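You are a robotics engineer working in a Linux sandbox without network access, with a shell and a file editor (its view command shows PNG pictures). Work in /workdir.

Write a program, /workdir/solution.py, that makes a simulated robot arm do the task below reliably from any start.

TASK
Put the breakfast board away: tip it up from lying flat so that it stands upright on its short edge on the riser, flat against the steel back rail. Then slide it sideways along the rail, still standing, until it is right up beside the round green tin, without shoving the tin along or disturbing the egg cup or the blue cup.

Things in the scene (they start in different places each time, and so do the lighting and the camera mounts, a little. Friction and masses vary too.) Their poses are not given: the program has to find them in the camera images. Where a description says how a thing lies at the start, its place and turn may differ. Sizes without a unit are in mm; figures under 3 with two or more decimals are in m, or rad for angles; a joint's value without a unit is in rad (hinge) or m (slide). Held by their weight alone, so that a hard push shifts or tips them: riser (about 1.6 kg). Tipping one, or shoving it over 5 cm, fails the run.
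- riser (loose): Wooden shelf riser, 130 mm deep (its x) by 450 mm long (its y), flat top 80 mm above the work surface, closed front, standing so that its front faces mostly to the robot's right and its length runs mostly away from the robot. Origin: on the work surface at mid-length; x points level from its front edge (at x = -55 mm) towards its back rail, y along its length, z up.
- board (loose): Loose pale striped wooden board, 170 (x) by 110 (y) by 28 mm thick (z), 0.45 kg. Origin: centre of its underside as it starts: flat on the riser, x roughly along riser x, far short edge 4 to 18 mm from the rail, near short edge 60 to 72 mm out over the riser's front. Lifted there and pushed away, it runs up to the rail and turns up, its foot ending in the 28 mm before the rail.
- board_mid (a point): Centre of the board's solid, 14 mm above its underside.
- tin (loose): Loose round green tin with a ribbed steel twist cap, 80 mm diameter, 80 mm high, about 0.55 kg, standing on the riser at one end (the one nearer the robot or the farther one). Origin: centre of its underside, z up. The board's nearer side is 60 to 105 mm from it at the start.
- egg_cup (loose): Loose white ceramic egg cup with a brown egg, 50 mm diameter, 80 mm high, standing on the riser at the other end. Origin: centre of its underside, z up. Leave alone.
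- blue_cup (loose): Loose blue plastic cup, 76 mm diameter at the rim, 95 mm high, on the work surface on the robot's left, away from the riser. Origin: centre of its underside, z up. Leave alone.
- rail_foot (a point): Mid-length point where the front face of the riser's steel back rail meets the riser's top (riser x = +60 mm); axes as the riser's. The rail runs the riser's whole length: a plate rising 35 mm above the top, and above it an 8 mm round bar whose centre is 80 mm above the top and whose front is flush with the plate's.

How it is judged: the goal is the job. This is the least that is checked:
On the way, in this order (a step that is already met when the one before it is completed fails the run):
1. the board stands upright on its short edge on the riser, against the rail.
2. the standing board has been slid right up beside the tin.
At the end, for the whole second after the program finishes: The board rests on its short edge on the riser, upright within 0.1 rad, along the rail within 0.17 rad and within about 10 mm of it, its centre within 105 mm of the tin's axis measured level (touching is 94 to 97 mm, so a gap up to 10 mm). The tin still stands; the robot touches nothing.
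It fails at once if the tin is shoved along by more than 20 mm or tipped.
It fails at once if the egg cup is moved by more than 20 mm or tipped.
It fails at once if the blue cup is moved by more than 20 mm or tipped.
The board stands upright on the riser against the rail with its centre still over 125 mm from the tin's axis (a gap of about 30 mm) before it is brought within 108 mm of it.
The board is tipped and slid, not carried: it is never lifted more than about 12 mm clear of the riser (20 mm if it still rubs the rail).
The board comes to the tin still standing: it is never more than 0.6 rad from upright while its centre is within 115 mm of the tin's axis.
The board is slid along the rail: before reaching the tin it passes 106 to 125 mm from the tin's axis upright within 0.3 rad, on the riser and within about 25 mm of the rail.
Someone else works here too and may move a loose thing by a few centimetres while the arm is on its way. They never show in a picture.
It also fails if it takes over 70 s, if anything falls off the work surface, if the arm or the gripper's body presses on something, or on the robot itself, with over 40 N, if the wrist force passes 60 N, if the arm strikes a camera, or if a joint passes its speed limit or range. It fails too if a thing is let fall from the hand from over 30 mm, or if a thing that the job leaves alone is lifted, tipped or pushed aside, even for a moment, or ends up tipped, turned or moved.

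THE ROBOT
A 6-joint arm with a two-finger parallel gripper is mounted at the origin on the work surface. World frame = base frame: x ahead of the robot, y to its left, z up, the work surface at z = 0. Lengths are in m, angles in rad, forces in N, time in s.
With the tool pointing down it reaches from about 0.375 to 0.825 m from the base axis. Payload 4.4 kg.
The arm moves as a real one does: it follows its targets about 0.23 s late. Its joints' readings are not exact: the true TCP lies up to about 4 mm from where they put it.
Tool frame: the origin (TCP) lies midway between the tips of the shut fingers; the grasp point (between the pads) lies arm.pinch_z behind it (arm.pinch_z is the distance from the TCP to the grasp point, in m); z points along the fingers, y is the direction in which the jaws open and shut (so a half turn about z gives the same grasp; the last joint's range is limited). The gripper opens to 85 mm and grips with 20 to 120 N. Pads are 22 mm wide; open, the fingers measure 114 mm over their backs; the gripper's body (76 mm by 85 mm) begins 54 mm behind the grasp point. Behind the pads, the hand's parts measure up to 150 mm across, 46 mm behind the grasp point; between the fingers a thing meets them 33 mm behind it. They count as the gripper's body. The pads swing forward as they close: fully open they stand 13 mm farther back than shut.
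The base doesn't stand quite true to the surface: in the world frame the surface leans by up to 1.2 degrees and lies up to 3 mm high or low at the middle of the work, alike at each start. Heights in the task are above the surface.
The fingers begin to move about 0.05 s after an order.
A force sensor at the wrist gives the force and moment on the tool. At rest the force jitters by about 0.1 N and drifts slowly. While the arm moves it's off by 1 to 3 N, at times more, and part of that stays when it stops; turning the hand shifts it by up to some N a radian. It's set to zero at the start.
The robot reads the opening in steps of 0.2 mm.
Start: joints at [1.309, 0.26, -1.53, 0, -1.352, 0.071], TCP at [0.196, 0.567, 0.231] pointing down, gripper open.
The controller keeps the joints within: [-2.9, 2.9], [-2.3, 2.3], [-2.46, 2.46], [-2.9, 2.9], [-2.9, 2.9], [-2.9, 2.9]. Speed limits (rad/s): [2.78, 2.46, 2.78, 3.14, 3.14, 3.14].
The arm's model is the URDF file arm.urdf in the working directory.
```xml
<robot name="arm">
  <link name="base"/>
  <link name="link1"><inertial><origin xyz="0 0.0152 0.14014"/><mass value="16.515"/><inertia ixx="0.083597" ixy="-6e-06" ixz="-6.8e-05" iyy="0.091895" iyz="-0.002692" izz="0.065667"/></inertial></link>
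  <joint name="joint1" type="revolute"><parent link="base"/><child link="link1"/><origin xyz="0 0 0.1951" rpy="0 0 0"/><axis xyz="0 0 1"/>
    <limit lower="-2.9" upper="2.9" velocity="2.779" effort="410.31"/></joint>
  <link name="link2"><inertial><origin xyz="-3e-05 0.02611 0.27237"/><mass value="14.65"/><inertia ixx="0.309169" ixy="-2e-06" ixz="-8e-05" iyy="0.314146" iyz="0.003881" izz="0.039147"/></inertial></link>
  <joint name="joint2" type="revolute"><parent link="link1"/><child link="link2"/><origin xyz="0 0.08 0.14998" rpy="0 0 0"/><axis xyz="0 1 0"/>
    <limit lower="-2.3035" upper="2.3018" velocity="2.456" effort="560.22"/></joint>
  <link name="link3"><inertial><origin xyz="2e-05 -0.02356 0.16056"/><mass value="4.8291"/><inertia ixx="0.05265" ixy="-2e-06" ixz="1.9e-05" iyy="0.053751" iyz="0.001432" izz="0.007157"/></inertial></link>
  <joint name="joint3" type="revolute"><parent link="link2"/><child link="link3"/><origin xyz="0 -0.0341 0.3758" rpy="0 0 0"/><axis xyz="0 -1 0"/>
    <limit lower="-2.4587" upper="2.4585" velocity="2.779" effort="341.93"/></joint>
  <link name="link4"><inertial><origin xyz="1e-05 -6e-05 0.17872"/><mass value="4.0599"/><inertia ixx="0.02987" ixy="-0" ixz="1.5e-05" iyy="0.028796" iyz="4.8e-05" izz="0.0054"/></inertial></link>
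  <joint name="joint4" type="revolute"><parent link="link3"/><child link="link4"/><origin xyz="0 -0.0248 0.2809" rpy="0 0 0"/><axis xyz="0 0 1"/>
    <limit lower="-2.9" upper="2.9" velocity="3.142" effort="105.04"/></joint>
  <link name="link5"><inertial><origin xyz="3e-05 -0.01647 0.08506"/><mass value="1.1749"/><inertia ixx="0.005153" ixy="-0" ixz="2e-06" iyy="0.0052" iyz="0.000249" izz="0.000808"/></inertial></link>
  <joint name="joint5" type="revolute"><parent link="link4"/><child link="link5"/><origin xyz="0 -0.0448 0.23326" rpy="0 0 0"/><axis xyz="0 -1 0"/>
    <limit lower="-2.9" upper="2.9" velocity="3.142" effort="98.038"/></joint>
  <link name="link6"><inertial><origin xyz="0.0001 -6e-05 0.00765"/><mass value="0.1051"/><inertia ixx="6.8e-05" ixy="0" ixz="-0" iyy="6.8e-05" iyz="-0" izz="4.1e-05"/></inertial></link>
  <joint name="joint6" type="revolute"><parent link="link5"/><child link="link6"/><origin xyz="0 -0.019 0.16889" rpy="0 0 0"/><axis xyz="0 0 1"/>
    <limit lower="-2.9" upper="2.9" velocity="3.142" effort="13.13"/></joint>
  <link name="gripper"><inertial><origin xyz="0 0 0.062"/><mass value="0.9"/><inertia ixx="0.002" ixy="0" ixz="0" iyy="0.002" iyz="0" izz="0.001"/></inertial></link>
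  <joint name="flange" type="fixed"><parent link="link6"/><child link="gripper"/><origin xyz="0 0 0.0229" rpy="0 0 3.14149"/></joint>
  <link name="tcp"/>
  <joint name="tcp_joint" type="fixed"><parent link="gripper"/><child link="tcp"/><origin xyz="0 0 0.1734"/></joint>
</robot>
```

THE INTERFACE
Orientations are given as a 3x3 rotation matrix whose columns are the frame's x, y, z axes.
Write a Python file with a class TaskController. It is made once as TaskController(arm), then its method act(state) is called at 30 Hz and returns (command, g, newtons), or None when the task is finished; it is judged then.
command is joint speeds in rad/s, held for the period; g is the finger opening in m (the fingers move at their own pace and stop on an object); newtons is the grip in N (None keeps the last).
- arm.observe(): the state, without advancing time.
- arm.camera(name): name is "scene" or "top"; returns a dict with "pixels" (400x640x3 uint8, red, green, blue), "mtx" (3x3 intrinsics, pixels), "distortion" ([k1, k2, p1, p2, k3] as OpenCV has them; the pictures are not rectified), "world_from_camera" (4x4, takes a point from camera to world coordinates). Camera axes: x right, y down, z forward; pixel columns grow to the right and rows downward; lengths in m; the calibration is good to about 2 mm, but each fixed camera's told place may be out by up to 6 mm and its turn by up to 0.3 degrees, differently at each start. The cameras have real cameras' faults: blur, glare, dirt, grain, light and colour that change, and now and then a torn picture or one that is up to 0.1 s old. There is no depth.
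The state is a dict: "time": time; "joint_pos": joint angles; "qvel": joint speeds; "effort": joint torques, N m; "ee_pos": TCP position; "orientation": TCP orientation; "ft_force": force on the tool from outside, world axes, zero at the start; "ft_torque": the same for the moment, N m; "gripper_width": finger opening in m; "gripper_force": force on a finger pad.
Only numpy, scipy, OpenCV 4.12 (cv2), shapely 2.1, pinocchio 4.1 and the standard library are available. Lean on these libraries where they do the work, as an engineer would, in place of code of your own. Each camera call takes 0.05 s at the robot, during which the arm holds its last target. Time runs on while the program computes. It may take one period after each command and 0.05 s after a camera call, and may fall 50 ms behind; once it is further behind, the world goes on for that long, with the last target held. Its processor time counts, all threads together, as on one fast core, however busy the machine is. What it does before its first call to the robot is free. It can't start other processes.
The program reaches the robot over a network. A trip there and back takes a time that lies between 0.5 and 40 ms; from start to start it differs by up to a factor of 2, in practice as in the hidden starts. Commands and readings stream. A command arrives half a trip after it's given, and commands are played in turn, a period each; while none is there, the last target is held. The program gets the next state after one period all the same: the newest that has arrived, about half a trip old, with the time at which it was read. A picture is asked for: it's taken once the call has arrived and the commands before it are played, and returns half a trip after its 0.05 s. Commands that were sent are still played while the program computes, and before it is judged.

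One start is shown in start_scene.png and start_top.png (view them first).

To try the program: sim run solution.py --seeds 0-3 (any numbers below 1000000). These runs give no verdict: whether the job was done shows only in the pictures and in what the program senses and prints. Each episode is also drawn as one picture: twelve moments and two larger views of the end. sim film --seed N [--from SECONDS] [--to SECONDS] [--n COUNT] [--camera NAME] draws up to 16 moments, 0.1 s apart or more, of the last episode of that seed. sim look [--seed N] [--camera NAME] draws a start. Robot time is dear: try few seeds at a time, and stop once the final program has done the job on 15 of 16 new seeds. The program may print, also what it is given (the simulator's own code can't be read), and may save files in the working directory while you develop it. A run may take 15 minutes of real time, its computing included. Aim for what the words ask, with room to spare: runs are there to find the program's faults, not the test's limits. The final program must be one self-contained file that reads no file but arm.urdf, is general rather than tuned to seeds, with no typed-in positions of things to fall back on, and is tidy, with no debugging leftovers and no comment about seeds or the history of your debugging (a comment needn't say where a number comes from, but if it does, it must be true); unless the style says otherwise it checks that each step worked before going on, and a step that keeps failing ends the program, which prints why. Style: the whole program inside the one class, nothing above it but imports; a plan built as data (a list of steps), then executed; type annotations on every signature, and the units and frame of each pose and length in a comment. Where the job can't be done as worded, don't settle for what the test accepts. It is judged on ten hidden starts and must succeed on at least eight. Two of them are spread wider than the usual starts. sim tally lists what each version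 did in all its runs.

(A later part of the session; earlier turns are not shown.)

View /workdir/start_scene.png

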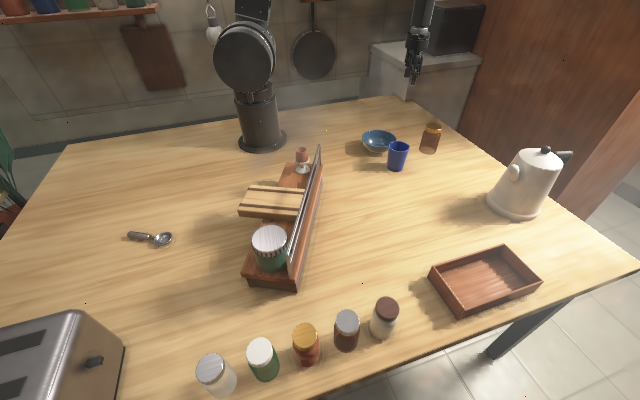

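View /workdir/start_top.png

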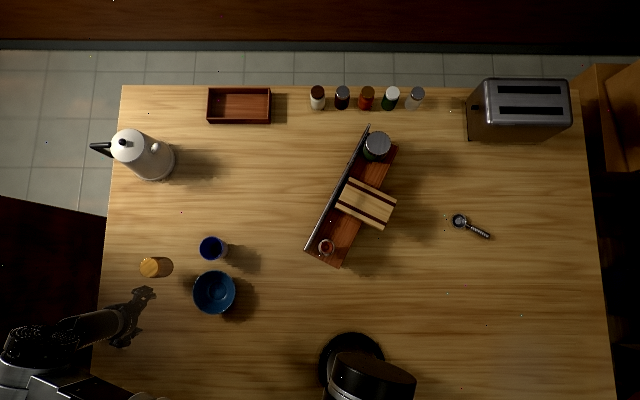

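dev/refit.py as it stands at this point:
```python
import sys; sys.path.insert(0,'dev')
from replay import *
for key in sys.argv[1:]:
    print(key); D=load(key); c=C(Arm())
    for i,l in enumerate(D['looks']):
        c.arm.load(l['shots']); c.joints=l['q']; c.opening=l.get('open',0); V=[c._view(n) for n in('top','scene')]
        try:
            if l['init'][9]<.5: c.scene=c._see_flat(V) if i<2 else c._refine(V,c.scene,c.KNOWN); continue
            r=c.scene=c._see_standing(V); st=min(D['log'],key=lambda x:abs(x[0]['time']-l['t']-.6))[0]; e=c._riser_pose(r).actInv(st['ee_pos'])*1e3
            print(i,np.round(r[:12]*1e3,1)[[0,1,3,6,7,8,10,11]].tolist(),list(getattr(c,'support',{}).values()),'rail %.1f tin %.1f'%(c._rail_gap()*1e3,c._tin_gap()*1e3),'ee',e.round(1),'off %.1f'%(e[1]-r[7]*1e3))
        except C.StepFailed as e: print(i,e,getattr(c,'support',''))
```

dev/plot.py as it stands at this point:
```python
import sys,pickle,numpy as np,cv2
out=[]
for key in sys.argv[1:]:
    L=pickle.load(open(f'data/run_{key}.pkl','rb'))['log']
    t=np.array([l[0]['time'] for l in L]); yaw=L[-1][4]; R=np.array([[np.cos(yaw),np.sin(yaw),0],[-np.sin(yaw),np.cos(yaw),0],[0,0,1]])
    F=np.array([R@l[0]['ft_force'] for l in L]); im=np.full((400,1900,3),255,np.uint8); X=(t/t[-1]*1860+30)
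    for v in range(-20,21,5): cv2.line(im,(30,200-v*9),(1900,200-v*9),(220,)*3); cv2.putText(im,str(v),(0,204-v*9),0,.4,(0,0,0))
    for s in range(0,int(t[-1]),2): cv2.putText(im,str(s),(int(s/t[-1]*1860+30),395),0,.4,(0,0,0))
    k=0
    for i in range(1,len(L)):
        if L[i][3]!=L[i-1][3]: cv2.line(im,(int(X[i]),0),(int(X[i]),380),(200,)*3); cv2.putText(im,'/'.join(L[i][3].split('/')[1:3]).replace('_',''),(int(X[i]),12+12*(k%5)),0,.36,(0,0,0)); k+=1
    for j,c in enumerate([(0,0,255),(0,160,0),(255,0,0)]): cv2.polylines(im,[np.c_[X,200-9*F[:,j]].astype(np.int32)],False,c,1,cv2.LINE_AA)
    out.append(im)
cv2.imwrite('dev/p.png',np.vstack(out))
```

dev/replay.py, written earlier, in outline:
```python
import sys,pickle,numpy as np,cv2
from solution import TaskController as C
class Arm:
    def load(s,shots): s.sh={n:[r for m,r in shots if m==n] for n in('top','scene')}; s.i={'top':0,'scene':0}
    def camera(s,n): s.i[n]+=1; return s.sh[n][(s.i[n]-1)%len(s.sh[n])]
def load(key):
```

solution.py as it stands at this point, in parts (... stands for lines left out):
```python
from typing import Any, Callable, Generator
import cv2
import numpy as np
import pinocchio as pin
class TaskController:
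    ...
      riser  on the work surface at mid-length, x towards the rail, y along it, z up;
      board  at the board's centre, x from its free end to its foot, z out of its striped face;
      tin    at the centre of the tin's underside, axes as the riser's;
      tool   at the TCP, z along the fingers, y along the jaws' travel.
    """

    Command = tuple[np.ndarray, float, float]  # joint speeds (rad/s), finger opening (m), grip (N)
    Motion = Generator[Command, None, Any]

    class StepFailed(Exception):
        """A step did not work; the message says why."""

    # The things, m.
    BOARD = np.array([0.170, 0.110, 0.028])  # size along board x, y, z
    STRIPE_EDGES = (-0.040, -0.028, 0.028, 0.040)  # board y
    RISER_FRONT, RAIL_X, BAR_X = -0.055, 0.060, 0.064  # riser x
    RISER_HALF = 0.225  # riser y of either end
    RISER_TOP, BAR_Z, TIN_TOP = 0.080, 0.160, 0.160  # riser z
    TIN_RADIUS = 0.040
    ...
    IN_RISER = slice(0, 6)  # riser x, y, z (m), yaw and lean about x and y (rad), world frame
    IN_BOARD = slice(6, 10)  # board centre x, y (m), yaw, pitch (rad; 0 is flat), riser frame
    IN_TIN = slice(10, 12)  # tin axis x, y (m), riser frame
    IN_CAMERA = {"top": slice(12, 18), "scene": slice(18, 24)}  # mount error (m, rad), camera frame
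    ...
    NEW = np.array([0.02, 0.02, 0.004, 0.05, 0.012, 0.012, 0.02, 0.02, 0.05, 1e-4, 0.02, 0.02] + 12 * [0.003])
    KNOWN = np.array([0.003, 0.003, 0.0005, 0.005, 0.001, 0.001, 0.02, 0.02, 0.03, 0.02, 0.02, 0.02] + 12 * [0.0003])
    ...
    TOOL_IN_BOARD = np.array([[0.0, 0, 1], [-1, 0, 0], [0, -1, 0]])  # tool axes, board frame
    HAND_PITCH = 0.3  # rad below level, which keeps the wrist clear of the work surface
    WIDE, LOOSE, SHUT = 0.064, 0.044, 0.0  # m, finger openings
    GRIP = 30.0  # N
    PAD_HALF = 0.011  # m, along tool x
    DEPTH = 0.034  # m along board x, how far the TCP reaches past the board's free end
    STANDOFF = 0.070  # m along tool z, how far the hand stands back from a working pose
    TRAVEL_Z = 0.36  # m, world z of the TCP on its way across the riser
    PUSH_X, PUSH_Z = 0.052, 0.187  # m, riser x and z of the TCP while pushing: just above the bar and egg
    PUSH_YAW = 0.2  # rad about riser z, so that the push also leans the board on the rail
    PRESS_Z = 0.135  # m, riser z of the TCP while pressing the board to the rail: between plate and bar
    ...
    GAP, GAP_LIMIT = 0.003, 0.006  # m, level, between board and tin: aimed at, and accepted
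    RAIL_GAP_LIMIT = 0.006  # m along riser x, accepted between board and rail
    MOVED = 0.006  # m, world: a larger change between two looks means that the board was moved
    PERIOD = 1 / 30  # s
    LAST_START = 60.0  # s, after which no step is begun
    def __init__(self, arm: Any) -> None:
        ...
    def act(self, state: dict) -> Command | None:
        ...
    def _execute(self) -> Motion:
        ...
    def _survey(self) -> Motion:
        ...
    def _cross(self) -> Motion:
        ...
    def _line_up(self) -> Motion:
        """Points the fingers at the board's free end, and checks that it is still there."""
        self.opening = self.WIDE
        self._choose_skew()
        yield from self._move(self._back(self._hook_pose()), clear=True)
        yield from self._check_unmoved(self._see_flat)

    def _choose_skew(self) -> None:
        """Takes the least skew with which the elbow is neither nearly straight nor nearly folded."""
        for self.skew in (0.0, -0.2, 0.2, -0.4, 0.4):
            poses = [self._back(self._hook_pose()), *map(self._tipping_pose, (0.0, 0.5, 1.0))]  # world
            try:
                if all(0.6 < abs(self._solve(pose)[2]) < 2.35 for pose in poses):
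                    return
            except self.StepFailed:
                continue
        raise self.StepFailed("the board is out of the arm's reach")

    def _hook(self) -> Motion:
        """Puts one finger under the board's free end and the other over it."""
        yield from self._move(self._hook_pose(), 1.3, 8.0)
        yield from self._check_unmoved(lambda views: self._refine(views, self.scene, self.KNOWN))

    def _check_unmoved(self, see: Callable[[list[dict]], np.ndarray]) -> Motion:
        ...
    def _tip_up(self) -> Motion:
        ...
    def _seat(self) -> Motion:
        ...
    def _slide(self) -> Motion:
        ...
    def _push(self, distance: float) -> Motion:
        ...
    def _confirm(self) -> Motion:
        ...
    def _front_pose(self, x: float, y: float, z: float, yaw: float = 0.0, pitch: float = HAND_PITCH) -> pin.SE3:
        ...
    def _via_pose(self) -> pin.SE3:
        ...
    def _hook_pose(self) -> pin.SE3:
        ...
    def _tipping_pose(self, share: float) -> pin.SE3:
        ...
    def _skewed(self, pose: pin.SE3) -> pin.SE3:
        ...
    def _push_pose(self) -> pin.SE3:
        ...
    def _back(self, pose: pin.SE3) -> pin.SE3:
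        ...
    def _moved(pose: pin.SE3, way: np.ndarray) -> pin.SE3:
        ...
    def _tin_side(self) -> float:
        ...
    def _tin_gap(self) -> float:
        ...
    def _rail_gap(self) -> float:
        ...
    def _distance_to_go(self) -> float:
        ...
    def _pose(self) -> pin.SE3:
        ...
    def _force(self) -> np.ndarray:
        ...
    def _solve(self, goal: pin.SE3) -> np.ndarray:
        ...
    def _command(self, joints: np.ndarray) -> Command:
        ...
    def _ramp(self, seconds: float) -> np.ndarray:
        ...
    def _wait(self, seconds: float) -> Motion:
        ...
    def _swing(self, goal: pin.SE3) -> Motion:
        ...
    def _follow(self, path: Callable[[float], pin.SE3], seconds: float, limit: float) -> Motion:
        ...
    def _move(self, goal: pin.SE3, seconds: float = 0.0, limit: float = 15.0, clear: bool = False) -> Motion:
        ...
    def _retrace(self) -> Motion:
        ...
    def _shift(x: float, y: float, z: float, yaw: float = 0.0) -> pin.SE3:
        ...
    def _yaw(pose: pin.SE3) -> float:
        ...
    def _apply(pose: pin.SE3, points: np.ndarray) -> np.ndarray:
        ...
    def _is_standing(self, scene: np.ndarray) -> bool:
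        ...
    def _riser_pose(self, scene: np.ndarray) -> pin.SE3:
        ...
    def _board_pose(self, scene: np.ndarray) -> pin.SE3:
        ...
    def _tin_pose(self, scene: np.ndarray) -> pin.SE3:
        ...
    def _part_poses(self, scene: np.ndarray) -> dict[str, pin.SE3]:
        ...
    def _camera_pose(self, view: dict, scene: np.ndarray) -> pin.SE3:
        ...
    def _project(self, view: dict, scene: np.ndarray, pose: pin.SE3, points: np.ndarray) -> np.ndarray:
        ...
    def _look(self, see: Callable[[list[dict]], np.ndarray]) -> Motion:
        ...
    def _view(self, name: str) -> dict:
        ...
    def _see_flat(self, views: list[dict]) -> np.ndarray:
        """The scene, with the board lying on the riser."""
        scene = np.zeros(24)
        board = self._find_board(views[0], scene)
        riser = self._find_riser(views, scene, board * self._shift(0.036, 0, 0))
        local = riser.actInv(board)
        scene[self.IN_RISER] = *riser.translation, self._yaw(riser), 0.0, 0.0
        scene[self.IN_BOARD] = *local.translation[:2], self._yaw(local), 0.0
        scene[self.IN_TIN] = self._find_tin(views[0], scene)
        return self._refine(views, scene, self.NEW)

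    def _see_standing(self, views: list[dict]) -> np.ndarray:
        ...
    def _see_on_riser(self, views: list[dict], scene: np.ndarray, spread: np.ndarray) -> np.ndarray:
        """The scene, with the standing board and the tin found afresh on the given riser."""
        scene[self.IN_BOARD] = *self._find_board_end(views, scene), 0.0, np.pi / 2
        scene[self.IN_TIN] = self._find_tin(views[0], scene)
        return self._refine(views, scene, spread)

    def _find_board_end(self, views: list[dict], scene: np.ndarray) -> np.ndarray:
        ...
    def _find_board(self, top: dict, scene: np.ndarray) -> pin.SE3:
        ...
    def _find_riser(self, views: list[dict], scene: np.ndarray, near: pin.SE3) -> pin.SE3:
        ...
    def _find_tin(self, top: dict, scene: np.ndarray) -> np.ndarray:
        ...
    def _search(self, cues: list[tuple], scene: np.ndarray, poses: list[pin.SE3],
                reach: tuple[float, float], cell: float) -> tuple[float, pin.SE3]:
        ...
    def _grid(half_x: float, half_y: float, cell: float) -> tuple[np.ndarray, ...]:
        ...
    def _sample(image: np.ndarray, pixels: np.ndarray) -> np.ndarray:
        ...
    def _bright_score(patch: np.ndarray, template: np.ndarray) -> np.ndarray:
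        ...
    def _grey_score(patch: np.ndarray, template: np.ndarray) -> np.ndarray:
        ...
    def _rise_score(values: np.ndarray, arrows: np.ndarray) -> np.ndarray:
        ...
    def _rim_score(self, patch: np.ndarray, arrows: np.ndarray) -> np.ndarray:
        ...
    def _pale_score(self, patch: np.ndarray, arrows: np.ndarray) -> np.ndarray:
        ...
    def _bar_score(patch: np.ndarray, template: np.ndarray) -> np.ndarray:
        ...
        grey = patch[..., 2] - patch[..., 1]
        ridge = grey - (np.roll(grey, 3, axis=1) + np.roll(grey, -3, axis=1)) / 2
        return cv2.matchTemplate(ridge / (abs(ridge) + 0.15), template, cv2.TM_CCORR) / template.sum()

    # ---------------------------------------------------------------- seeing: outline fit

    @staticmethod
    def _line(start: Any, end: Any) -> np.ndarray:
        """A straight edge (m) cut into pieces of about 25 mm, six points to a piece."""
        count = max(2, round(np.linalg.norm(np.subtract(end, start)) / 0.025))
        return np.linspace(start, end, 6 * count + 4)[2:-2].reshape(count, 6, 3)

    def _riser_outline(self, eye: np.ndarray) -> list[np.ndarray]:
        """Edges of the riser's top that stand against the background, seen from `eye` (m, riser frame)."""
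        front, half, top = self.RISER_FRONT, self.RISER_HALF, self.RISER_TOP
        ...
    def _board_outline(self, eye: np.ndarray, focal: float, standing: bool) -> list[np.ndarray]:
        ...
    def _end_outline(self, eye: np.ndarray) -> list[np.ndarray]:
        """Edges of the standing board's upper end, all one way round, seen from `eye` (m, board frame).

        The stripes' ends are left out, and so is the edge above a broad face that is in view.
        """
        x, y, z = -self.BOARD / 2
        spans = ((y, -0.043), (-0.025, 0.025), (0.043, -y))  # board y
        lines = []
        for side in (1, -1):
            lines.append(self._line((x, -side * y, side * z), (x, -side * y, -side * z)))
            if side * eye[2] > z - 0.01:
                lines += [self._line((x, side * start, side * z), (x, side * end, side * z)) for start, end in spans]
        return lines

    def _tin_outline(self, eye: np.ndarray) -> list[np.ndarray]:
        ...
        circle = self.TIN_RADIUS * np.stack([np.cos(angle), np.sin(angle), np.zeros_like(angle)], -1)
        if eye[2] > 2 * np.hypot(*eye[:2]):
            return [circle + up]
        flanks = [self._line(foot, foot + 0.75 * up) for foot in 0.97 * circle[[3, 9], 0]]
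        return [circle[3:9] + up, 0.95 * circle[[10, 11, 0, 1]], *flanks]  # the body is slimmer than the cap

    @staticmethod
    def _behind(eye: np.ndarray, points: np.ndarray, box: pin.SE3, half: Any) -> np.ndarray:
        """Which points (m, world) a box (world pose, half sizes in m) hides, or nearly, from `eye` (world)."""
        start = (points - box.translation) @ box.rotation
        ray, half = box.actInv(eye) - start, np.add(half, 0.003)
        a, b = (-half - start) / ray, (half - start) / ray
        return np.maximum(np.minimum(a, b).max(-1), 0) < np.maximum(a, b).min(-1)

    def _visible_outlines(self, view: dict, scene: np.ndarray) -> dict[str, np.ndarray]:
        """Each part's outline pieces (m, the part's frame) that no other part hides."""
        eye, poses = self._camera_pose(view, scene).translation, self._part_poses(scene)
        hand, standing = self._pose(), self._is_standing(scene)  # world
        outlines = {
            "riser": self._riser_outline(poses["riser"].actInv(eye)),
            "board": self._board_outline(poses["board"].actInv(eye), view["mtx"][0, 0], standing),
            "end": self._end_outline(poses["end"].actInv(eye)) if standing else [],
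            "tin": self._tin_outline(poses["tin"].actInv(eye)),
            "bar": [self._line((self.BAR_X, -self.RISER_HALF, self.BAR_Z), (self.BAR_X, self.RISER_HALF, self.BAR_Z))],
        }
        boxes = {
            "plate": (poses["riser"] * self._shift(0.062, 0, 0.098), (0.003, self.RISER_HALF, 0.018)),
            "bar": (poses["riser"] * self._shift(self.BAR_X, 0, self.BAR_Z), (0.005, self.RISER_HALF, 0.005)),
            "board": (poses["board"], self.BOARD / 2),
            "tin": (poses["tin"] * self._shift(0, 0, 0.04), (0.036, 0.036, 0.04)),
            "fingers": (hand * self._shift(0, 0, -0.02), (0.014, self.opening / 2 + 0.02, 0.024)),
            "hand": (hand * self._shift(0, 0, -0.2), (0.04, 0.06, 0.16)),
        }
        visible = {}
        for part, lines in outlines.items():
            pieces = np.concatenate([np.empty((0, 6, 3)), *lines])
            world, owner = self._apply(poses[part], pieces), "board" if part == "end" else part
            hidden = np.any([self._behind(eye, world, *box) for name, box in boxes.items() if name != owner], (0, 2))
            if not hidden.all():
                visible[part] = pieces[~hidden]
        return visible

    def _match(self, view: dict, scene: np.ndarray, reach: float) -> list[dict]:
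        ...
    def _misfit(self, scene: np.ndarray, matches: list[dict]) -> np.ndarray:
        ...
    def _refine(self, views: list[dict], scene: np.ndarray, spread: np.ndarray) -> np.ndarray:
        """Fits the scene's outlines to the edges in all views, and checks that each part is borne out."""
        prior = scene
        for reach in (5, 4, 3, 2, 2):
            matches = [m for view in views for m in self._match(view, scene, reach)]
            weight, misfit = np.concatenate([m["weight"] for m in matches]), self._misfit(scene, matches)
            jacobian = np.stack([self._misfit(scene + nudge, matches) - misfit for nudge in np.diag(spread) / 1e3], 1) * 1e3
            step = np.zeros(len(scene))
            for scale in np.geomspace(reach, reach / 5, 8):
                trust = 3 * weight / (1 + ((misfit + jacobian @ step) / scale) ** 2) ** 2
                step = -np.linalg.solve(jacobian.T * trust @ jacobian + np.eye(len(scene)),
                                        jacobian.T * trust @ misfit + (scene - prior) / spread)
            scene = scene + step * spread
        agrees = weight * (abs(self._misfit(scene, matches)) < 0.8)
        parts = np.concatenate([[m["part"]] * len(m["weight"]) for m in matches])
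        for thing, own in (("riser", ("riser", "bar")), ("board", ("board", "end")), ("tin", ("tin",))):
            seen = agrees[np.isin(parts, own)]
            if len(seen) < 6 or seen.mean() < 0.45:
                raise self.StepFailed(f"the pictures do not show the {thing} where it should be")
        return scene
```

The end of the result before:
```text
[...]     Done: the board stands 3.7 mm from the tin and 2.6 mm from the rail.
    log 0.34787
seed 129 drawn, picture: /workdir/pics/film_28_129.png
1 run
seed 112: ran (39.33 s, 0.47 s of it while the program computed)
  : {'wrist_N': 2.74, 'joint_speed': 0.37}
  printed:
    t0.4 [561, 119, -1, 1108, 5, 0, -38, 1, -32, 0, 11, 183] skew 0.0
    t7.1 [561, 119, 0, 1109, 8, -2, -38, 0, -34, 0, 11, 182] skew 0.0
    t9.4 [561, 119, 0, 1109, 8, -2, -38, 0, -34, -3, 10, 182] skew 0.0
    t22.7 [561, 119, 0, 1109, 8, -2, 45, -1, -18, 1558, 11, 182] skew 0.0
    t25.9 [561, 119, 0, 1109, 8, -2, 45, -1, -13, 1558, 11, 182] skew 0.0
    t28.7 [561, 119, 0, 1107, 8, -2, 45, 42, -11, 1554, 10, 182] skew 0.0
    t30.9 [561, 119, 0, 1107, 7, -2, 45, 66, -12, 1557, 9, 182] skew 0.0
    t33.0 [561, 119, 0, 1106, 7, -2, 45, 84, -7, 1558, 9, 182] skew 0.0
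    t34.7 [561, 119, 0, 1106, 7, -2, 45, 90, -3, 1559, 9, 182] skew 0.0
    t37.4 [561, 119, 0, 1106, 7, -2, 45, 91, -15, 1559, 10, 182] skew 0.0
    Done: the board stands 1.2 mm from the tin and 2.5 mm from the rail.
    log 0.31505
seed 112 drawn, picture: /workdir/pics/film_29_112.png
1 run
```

```bash
cd /workdir; python3 dev/refit.py 0.34787 0.31505 0.34743 0.32103| cut -c1-150; python3 dev/plot.py 0.34787 0.31505 0.32103; python3 dev/replay.py 0.34787:6,7,8,12
```

View /workdir/dev/p.png

View /workdir/dev/r.png

View /workdir/pics/film_28_129.png

```text
0.34787
3 [575.9, -87.6, 1503.9, 43.4, 6.8, 3.1, 17.8, 176.9] [] rail 3.3 tin 76.0 ee [-14.2 -71.6 207.9] off -78.4
4 [575.6, -87.8, 1504.2, 43.7, 7.5, 8.2, 18.4, 176.8] [] rail 3.1 tin 75.1 ee [ 52.1 -72.8 187.2] off -80.3
5 [575.7, -87.4, 1502.1, 44.1, 39.9, -4.9, 17.4, 176.4] [] rail 2.6 tin 42.8 ee [ 52.2 -35.8 187.1] off -75.6
6 [575.7, -87.4, 1501.4, 44.2, 61.6, -5.9, 16.4, 176.4] [] rail 2.7 tin 21.8 ee [ 52.5 -15.  187.3] off -76.6
7 [575.6, -87.5, 1501.6, 44.2, 80.1, 0.5, 16.5, 176.1] [] rail 2.3 tin 3.9 ee [ 52.7  -0.4 187.2] off -80.4
8 [575.6, -87.6, 1502.3, 44.6, 76.7, -6.7, 17.0, 176.5] [] rail 2.6 tin 7.2 ee [-12.9   0.6 208.1] off -76.1
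9 [575.6, -87.4, 1501.6, 44.2, 78.1, -1.2, 16.5, 176.4] [] rail 2.4 tin 6.0 ee [ 51.7  -2.9 186.9] off -81.0
10 [575.5, -87.4, 1501.5, 44.5, 78.5, -3.3, 16.4, 176.1] [] rail 2.5 tin 5.4 ee [ 51.8   0.6 187.1] off -77.9
11 [575.5, -87.4, 1501.6, 44.5, 80.1, -2.6, 16.4, 176.2] [] rail 2.2 tin 4.0 ee [ 52.    3.4 187.3] off -76.8
12 [575.5, -87.6, 1502.8, 44.7, 80.3, -7.5, 17.1, 176.3] [] rail 2.6 tin 3.7 ee [-13.6   4.4 208. ] off -75.9
0.31505
3 [561.1, 119.1, 1108.5, 44.8, -0.8, -17.6, 11.0, 181.8] [] rail 3.2 tin 89.3 ee [-13.7 -80.8 208.3] off -80.0
4 [560.9, 119.3, 1108.7, 45.1, -1.3, -13.1, 10.8, 181.6] [] rail 2.7 tin 89.6 ee [ 52.1 -80.4 187.4] off -79.1
5 [561.0, 119.3, 1107.2, 44.7, 41.8, -10.6, 9.8, 181.6] [] rail 3.3 tin 47.7 ee [ 52.5 -34.9 187.3] off -76.8
6 [560.8, 119.2, 1107.0, 45.1, 65.6, -12.3, 9.4, 181.5] [] rail 2.8 tin 25.0 ee [ 52.9 -11.2 187. ] off -76.9
7 [560.7, 119.3, 1106.2, 45.4, 84.5, -7.3, 9.0, 181.6] [] rail 2.1 tin 8.0 ee [ 53.1   8.1 187.1] off -76.4
8 [560.7, 119.4, 1106.0, 45.0, 90.4, -2.8, 8.7, 181.6] [] rail 2.1 tin 3.0 ee [ 53.1  13.6 187.2] off -76.8
9 [561.0, 119.2, 1105.8, 45.4, 91.5, -15.0, 10.5, 181.7] [] rail 2.5 tin 1.2 ee [-12.7  15.2 208.1] off -76.2
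0.34743
3 [580.7, -1.3, 1162.0, 46.4, -6.3, -3.4, 12.5, 183.5] [] rail 0.6 tin 96.2 ee [-14.2 -93.3 203.3] off -87.0
4 [580.4, -1.1, 1161.8, 46.2, -6.7, -4.7, 12.4, 183.0] [] rail 0.6 tin 96.2 ee [ 52.  -86.  182.6] off -79.3
5 [580.5, -1.4, 1160.8, 46.2, 39.0, -5.3, 12.5, 183.7] [] rail 0.9 tin 51.7 ee [ 52.8 -37.7 182.3] off -76.7
6 [580.5, -1.5, 1160.4, 46.4, 64.5, -8.5, 12.4, 183.5] [] rail 1.3 tin 26.9 ee [ 53.3 -11.4 182.3] off -75.9
7 [580.6, -1.6, 1160.2, 46.8, 85.6, -0.8, 12.5, 183.5] [] rail 0.8 tin 7.1 ee [ 53.6   8.4 182.5] off -77.2
8 [580.6, -1.5, 1160.0, 46.0, 89.8, -10.0, 12.2, 183.6] [] rail 1.0 tin 3.5 ee [ 53.5  12.8 182.6] off -77.1
9 [580.5, -1.5, 1160.7, 46.8, 89.8, -9.4, 12.9, 183.9] [] rail 1.7 tin 3.5 ee [-12.2  14.  202.9] off -75.8
0.32103
3 [503.1, -73.2, 1445.4, 45.8, 16.8, 8.6, 9.4, -174.7] [] rail 0.7 tin 98.3 ee [-13.9  93.5 202.6] off 76.7
4 [502.8, -73.0, 1444.9, 45.4, 16.5, 2.1, 9.4, -174.5] [] rail 1.3 tin 97.8 ee [ 51.8  95.1 182.1] off 78.6
5 [502.2, -72.8, 1446.8, 46.4, -21.4, 11.6, 8.8, -175.3] [] rail 1.7 tin 61.5 ee [ 52.2  44.7 182.3] off 66.1
6 [501.7, -72.7, 1447.2, 47.0, -53.8, 9.6, 8.6, -175.6] [] rail 1.2 tin 30.9 ee [ 52.5  12.9 182.4] off 66.7
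7 [499.7, -72.4, 1448.0, 46.0, -75.2, 4.6, 8.7, -177.8] [] rail 0.9 tin 13.0 ee [ 52.7  -9.2 182.5] off 65.9
8 [498.4, -72.6, 1448.4, 47.3, -83.0, -1.6, 8.6, -179.0] [] rail 1.6 tin 7.2 ee [ 53.1 -16.9 182.4] off 66.1
9 [498.5, -72.4, 1448.7, 45.1, -88.3, 1.7, 8.8, -178.7] [] rail 0.8 tin 2.3 ee [ 53.  -21.8 182.4] off 66.6
10 [495.9, -72.0, 1448.7, 45.4, -90.8, 1.1, 8.9, -181.1] [] rail 0.2 tin 2.2 ee [-12.8 -25.4 203.3] off 65.4
```

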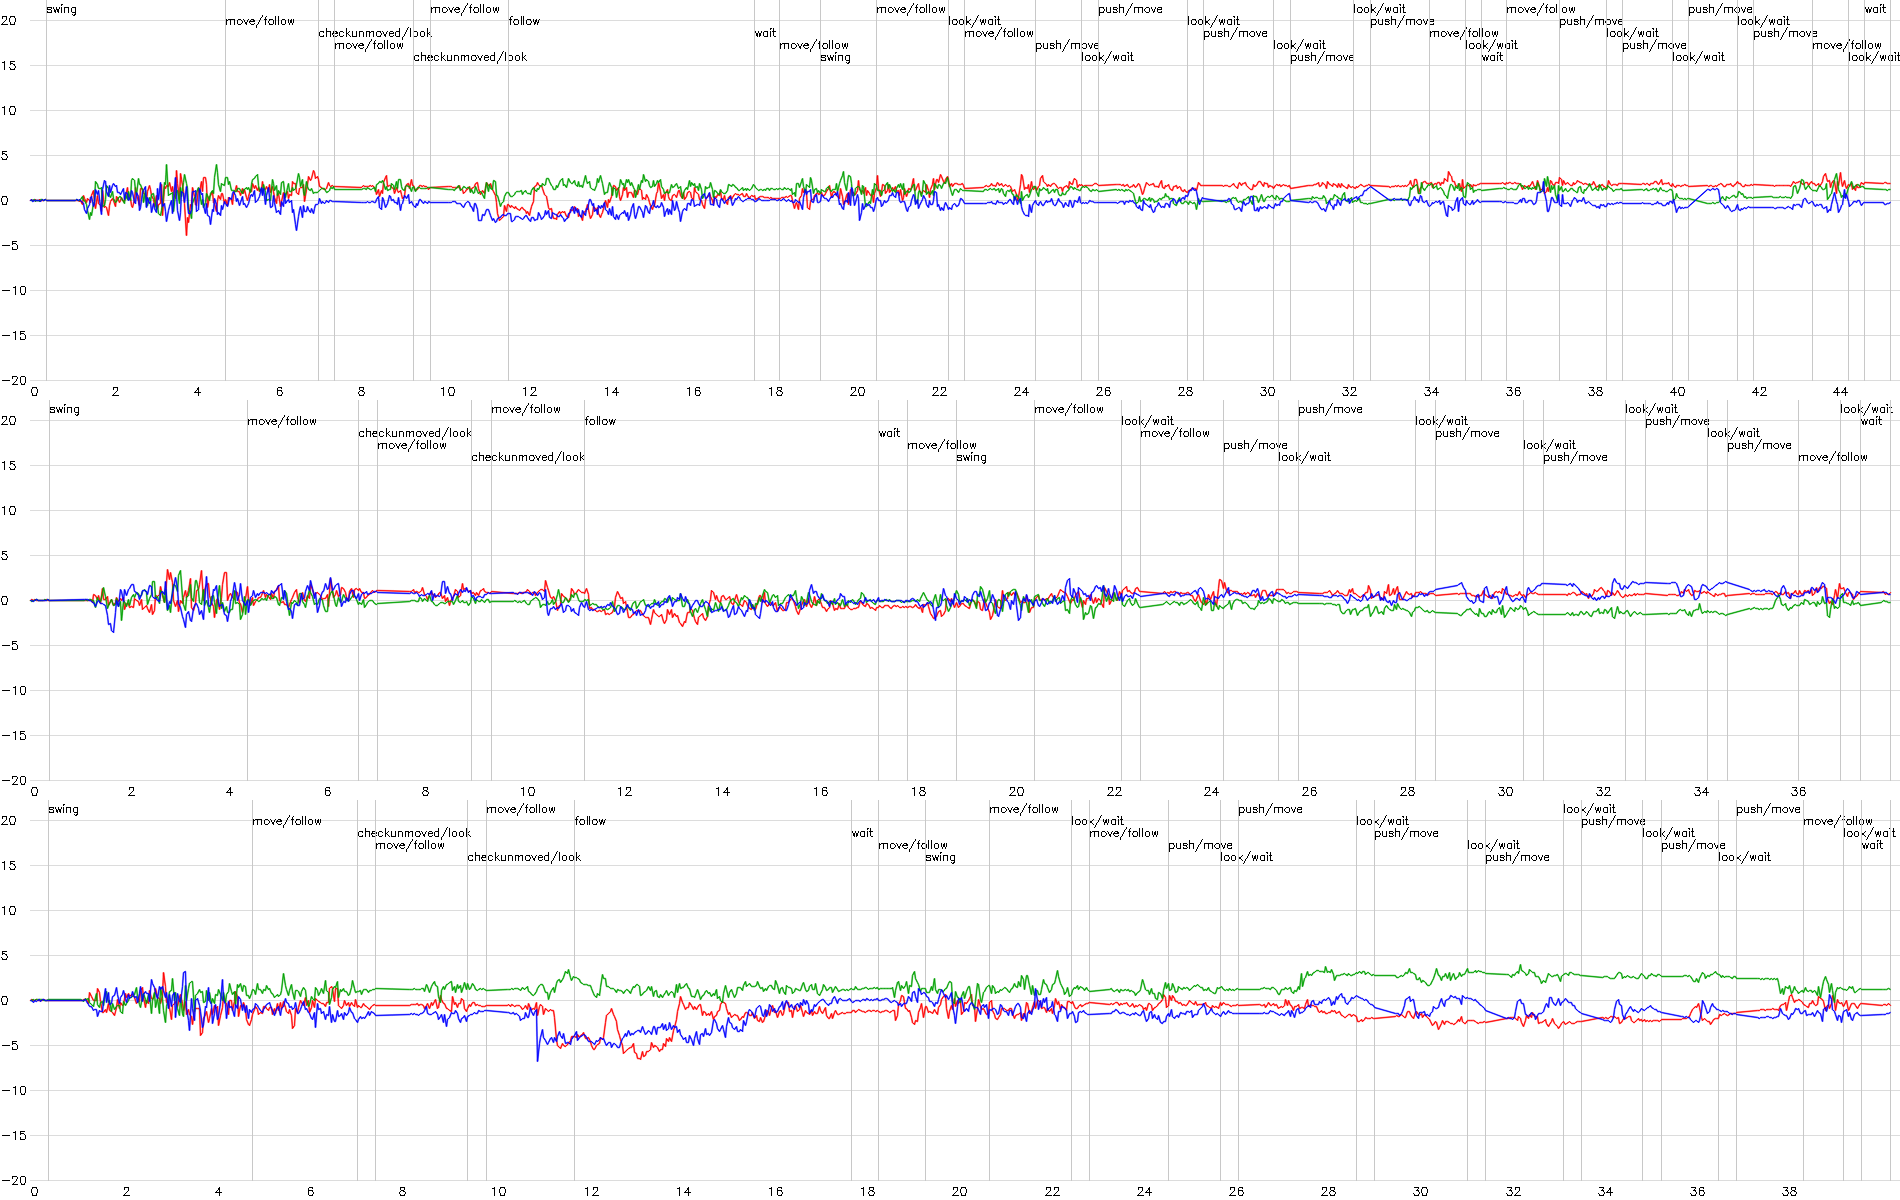

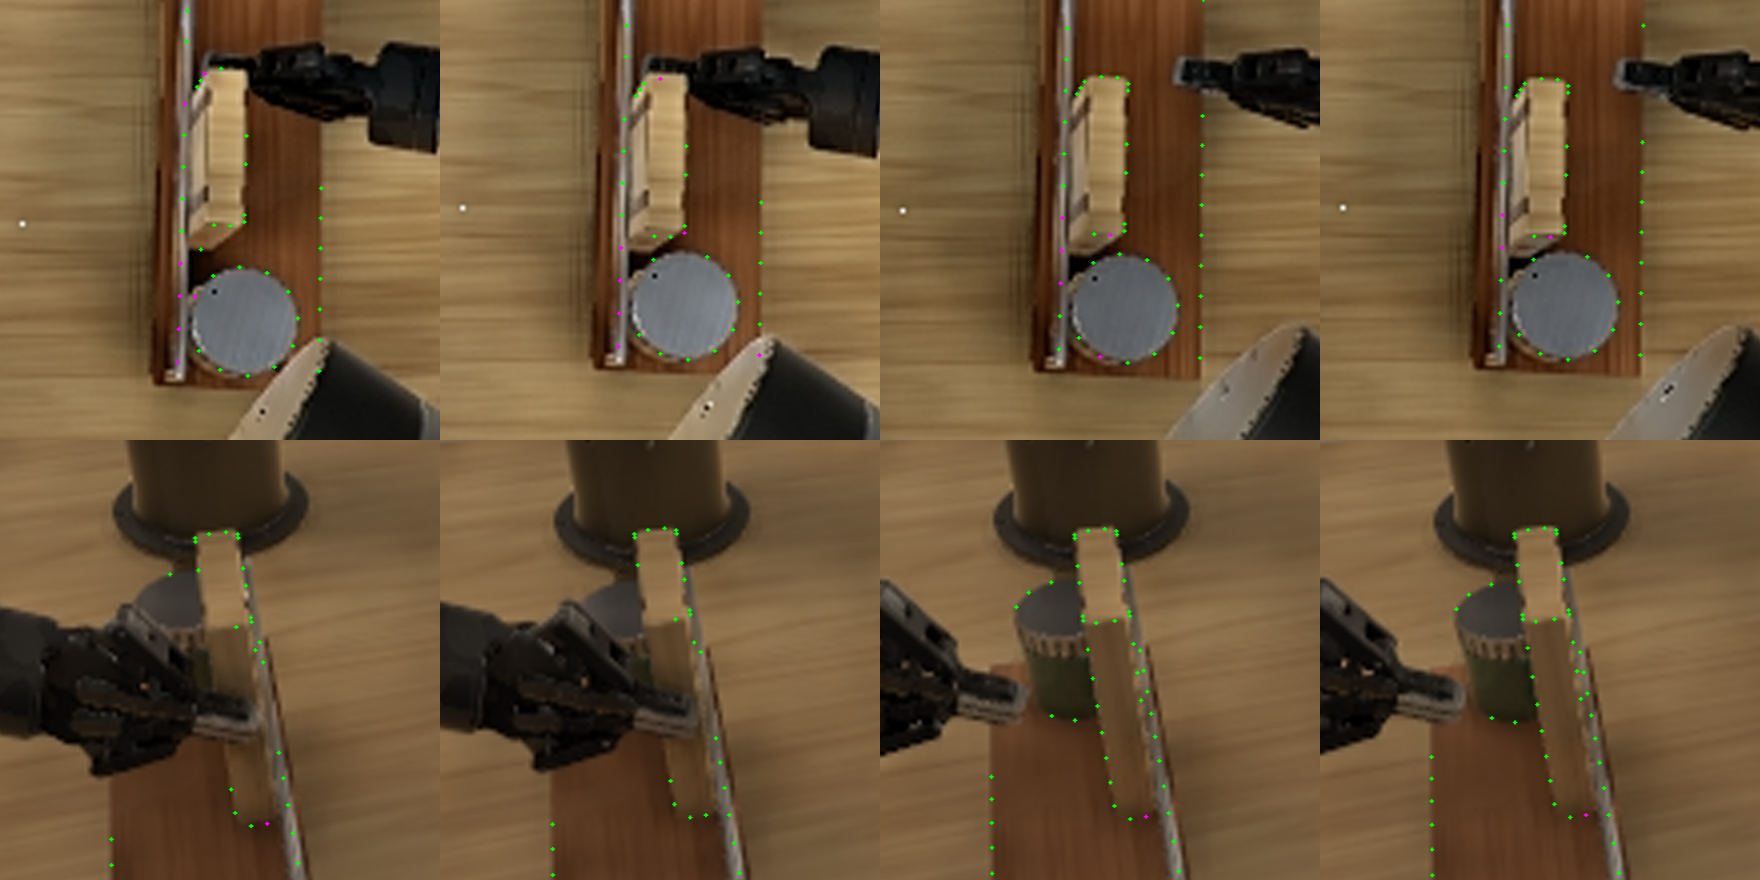

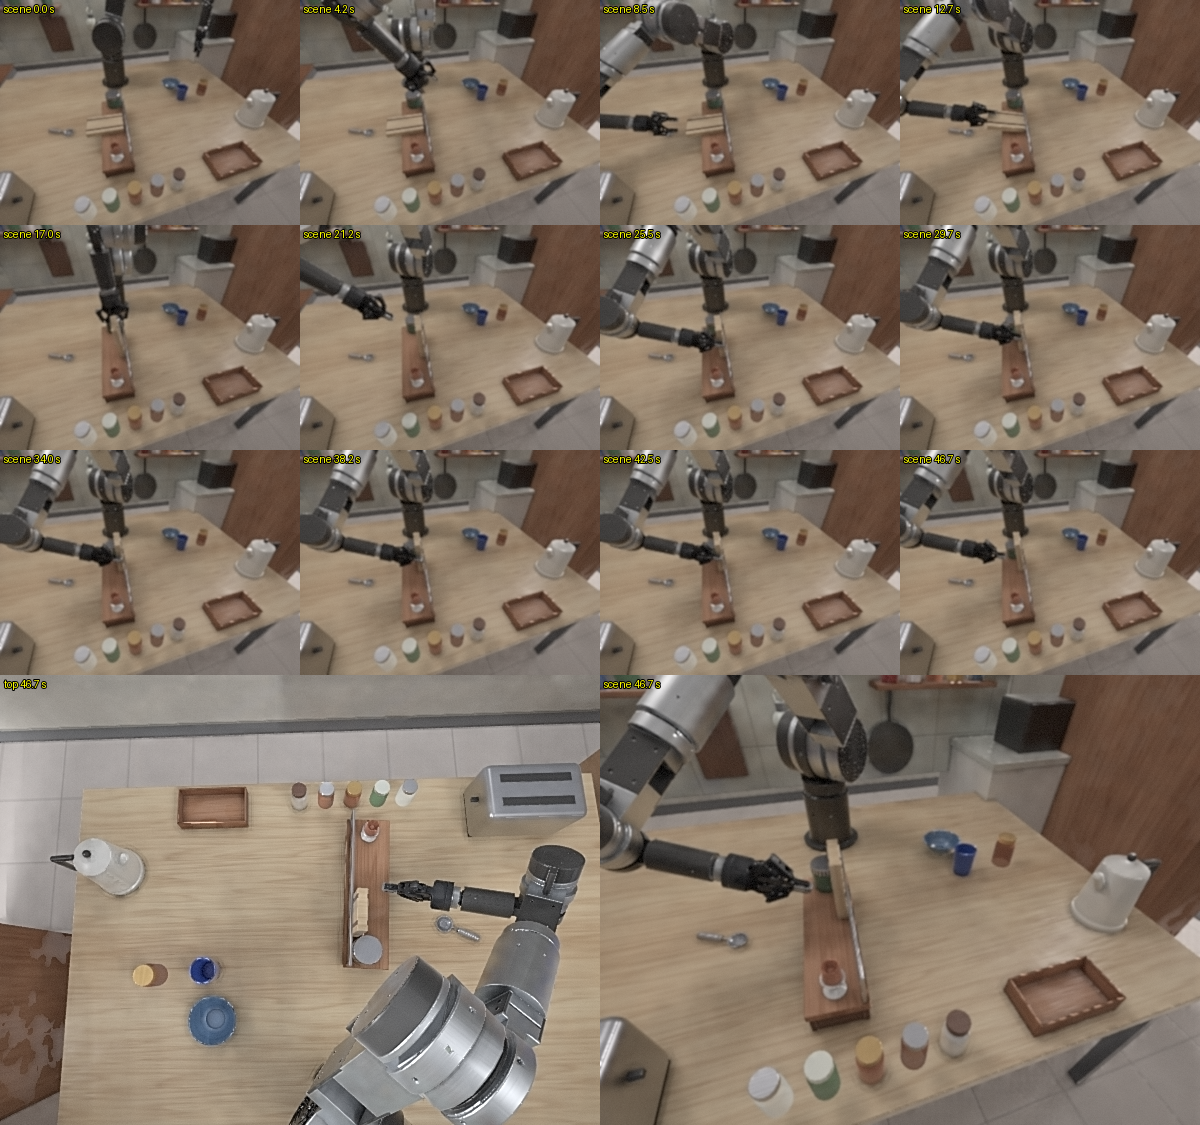

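```bash
cd /workdir; python3 - <<'E'
s=open('solution.py').read()
def rep(a,b):
    global s
    assert a in s,a
    s=s.replace(a,b)
a=s.index("    def _choose_skew"); b=s.index("    def _hook(self)")
s=s[:a]+'''    def _choose_skew(self) -> None:
        """Takes the least skew that keeps the wrist no farther ahead than the board, and the elbow bent."""
        for self.skew in (0.0, -0.2, 0.2, -0.4, 0.4):
            poses = [self._back(self._hook_pose()), *map(self._tipping_pose, (0.0, 0.5, 1.0))]  # world
            try:
                if poses[0].rotation[0, 2] > 0 and all(0.6 < abs(self._solve(pose)[2]) < 2.38 for pose in poses):
                    return
            except self.StepFailed:
                continue
        raise self.StepFailed("the board is out of the arm's reach")

'''+s[b:]
rep('''    def _line(start: Any, end: Any) -> np.ndarray:
        """A straight edge (m) cut into pieces of about 25 mm, six points to a piece."""
        count = max(2, round(np.linalg.norm(np.subtract(end, start)) / 0.025))''','''    def _line(start: Point, end: Point, piece: float = 0.025) -> np.ndarray:
        """A straight edge (m, any frame) cut into pieces about `piece` m long, six points to a piece."""
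        count = max(2, round(np.linalg.norm(np.subtract(end, start)) / piece))''')
rep("(x, -side * y, -side * z)))","(x, -side * y, -side * z), 0.007))")
rep("half: Any)","half: Point)")
rep("    Motion = Gen","    Point = tuple[float, float, float] | np.ndarray  # m\n    Motion = Gen")
rep('''            "hand": (hand * self._shift(0, 0, -0.2), (0.04, 0.06, 0.16)),
''','''            "hand": (hand * self._shift(0, 0, -0.2), (0.04, 0.06, 0.16)),
            "elbow": self._elbow_box(),
''')
rep('''    def _visible_outlines(''','''    def _elbow_box(self) -> tuple[pin.SE3, Point]:
        """World pose and half sizes (m) of a box round the elbow's housing."""
        pin.forwardKinematics(self.model, self.data, self.joints)
        return self.data.oMi[3] * self._shift(0, 0.02, 0), (0.07, 0.11, 0.07)

    def _tin_hidden(self, top: dict, scene: np.ndarray) -> bool:
        """Whether the elbow covers much of the tin's cap in the top view."""
        eye, tin = self._camera_pose(top, scene).translation, self._tin_pose(scene)  # world
        cap = self._apply(tin, np.concatenate(self._tin_outline(tin.actInv(eye))))
        return bool(self._behind(eye, cap, *self._elbow_box()).mean() > 0.3)

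    def _visible_outlines(''')
rep('''        scene[self.IN_TIN] = self._find_tin(views[0], scene)
        return self._refine(views, scene, spread)''','''        if not self._tin_hidden(views[0], scene):
            scene[self.IN_TIN] = self._find_tin(views[0], scene)
        return self._refine(views, scene, spread)''')
rep('''        prior = scene
''','''        prior, spread = scene, spread.copy()
        needed = {"riser": ("riser", "bar"), "board": ("board", "end"), "tin": ("tin",)}
        if self._tin_hidden(views[0], scene):  # then it is taken to be where it was last seen
            spread[self.IN_TIN] = 0.0005
            del needed["tin"]
''')
rep('''for thing, own in (("riser", ("riser", "bar")), ("board", ("board", "end")), ("tin", ("tin",))):''','''for thing, own in needed.items():''')
open('solution.py','w').write(s)
E
cat > dev/ev.py <<'E'
import sys,glob; sys.path.insert(0,'dev')
from replay import *
for key in sys.argv[1:]:
    D=load(key); c=C(Arm()); O=[];G=[];H=[]
    for i,l in enumerate(D['looks']):
        c.arm.load(l['shots']); c.joints=l['q']; c.opening=l.get('open',0); V=[c._view(n) for n in('top','scene')]
        try:
            if l['init'][9]<.5: c.scene=c._see_flat(V) if i<2 else c._refine(V,c.scene,c.KNOWN); continue
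            r=c.scene=c._see_standing(V); st=min(D['log'],key=lambda x:abs(x[0]['time']-l['t']-.6))[0]; e=c._riser_pose(r).actInv(st['ee_pos'])*1e3
            if e[0]>40 and i>4: O.append(round(e[1]-r[7]*1e3,1))
            G.append(round(c._rail_gap()*1e3,1)); H.append(int(c._tin_hidden(V[0],r)))
        except C.StepFailed as e: print(i,e)
    print(key,np.array(O),'rail',G,'tin %.1f'%(c._tin_gap()*1e3),sum(H))
import pinocchio as pin
D=load('0.34787'); T=[]
for i in(2,4,7,8):
    l=D['looks'][i]; c.arm.load(l['shots']); c.joints=l['q']; v=c._view('top'); P,h=c._elbow_box(); im=v['pixels'][...,::-1].copy()
    px=c._project(v,l['scene'],P,np.array([[a,b,d] for a in(-1,1) for b in(-1,1) for d in(-1,1)])*h); cv2.polylines(im,[cv2.convexHull(px.astype(np.int32))],True,(0,255,0)); T.append(im[130:,200:600])
cv2.imwrite('dev/r.png',np.hstack(T))
E
python3 dev/ev.py 0.32832 0.31069 0.32208 0.33511 0.31173 0.32070 0.34785 0.30758 0.34267 0.32103 0.34743 0.34787 0.31505
```

View /workdir/dev/r.png

```text
0.32832 [64.5 64.3 64.3 64.1 64.5] rail [1.4, 1.6, 1.0, 0.8, 1.3, 1.2, 1.4, 1.2] tin 3.7 0
0.31069 [-81.7 -81.2 -81.1 -80.6] rail [6.7, 5.6, 4.3, 5.0, 5.1, 5.0, 5.9] tin 2.9 0
0.32208 [68.8 68.2 68.5 68.5 68.5 68.7] rail [2.4, 2.6, 2.4, 2.1, 1.4, 1.3, 1.2, 1.0, 0.9] tin 1.4 0
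0.33511 [67.8 67.8 67.9 68.1] rail [3.5, 2.8, 1.2, 1.7, 0.9, 0.9, 2.2] tin 1.9 0
0.31173 [-79.7 -79.9 -79.8 -79.9] rail [1.6, 2.2, 2.2, 1.7, 1.5, 2.8, 1.8, 1.2, 1.2] tin 4.3 0
0.32070 [64.4 64.6 64.7 65.2] rail [0.4, 0.2, 0.1, 0.2, 0.3, 0.5, 0.2] tin 2.2 0
0.34785 [63.1 63.9 63.8 63.6 63.9] rail [1.4, 1.9, 1.8, 1.0, 0.6, 0.1, 0.3, 0.9] tin 3.2 0
0.30758 [-78.3 -78.6 -79.2] rail [2.7, 2.7, 2.2, 2.6, 2.4, 2.6] tin 1.8 0
0.34267 [69.5 69.4 68.4 70.4] rail [3.1, 3.3, 2.8, 2.2, 2.5, 2.2, 3.0] tin 1.2 0
0.32103 [66.3 66.7 66.5 66.8 66.7] rail [0.8, 1.2, 1.6, 1.1, 1.6, 1.9, 1.7, 0.2] tin 2.2 0
0.34743 [-77.3 -76.7 -77.5 -77.5] rail [0.8, 0.7, 1.3, 1.0, 0.8, 0.8, 1.5] tin 3.4 0
0.34787 [-76.4 -76.3 -77.4 -79.7 -76.5 -75.9] rail [3.3, 3.2, 2.6, 2.9, 2.2, 2.4, 2.2, 2.0, 2.4, 2.5] tin 4.1 0
0.31505 [-76.9 -76.6 -76.1 -76.6] rail [3.1, 2.6, 3.1, 2.8, 2.3, 2.1, 2.2] tin 1.7 0
```

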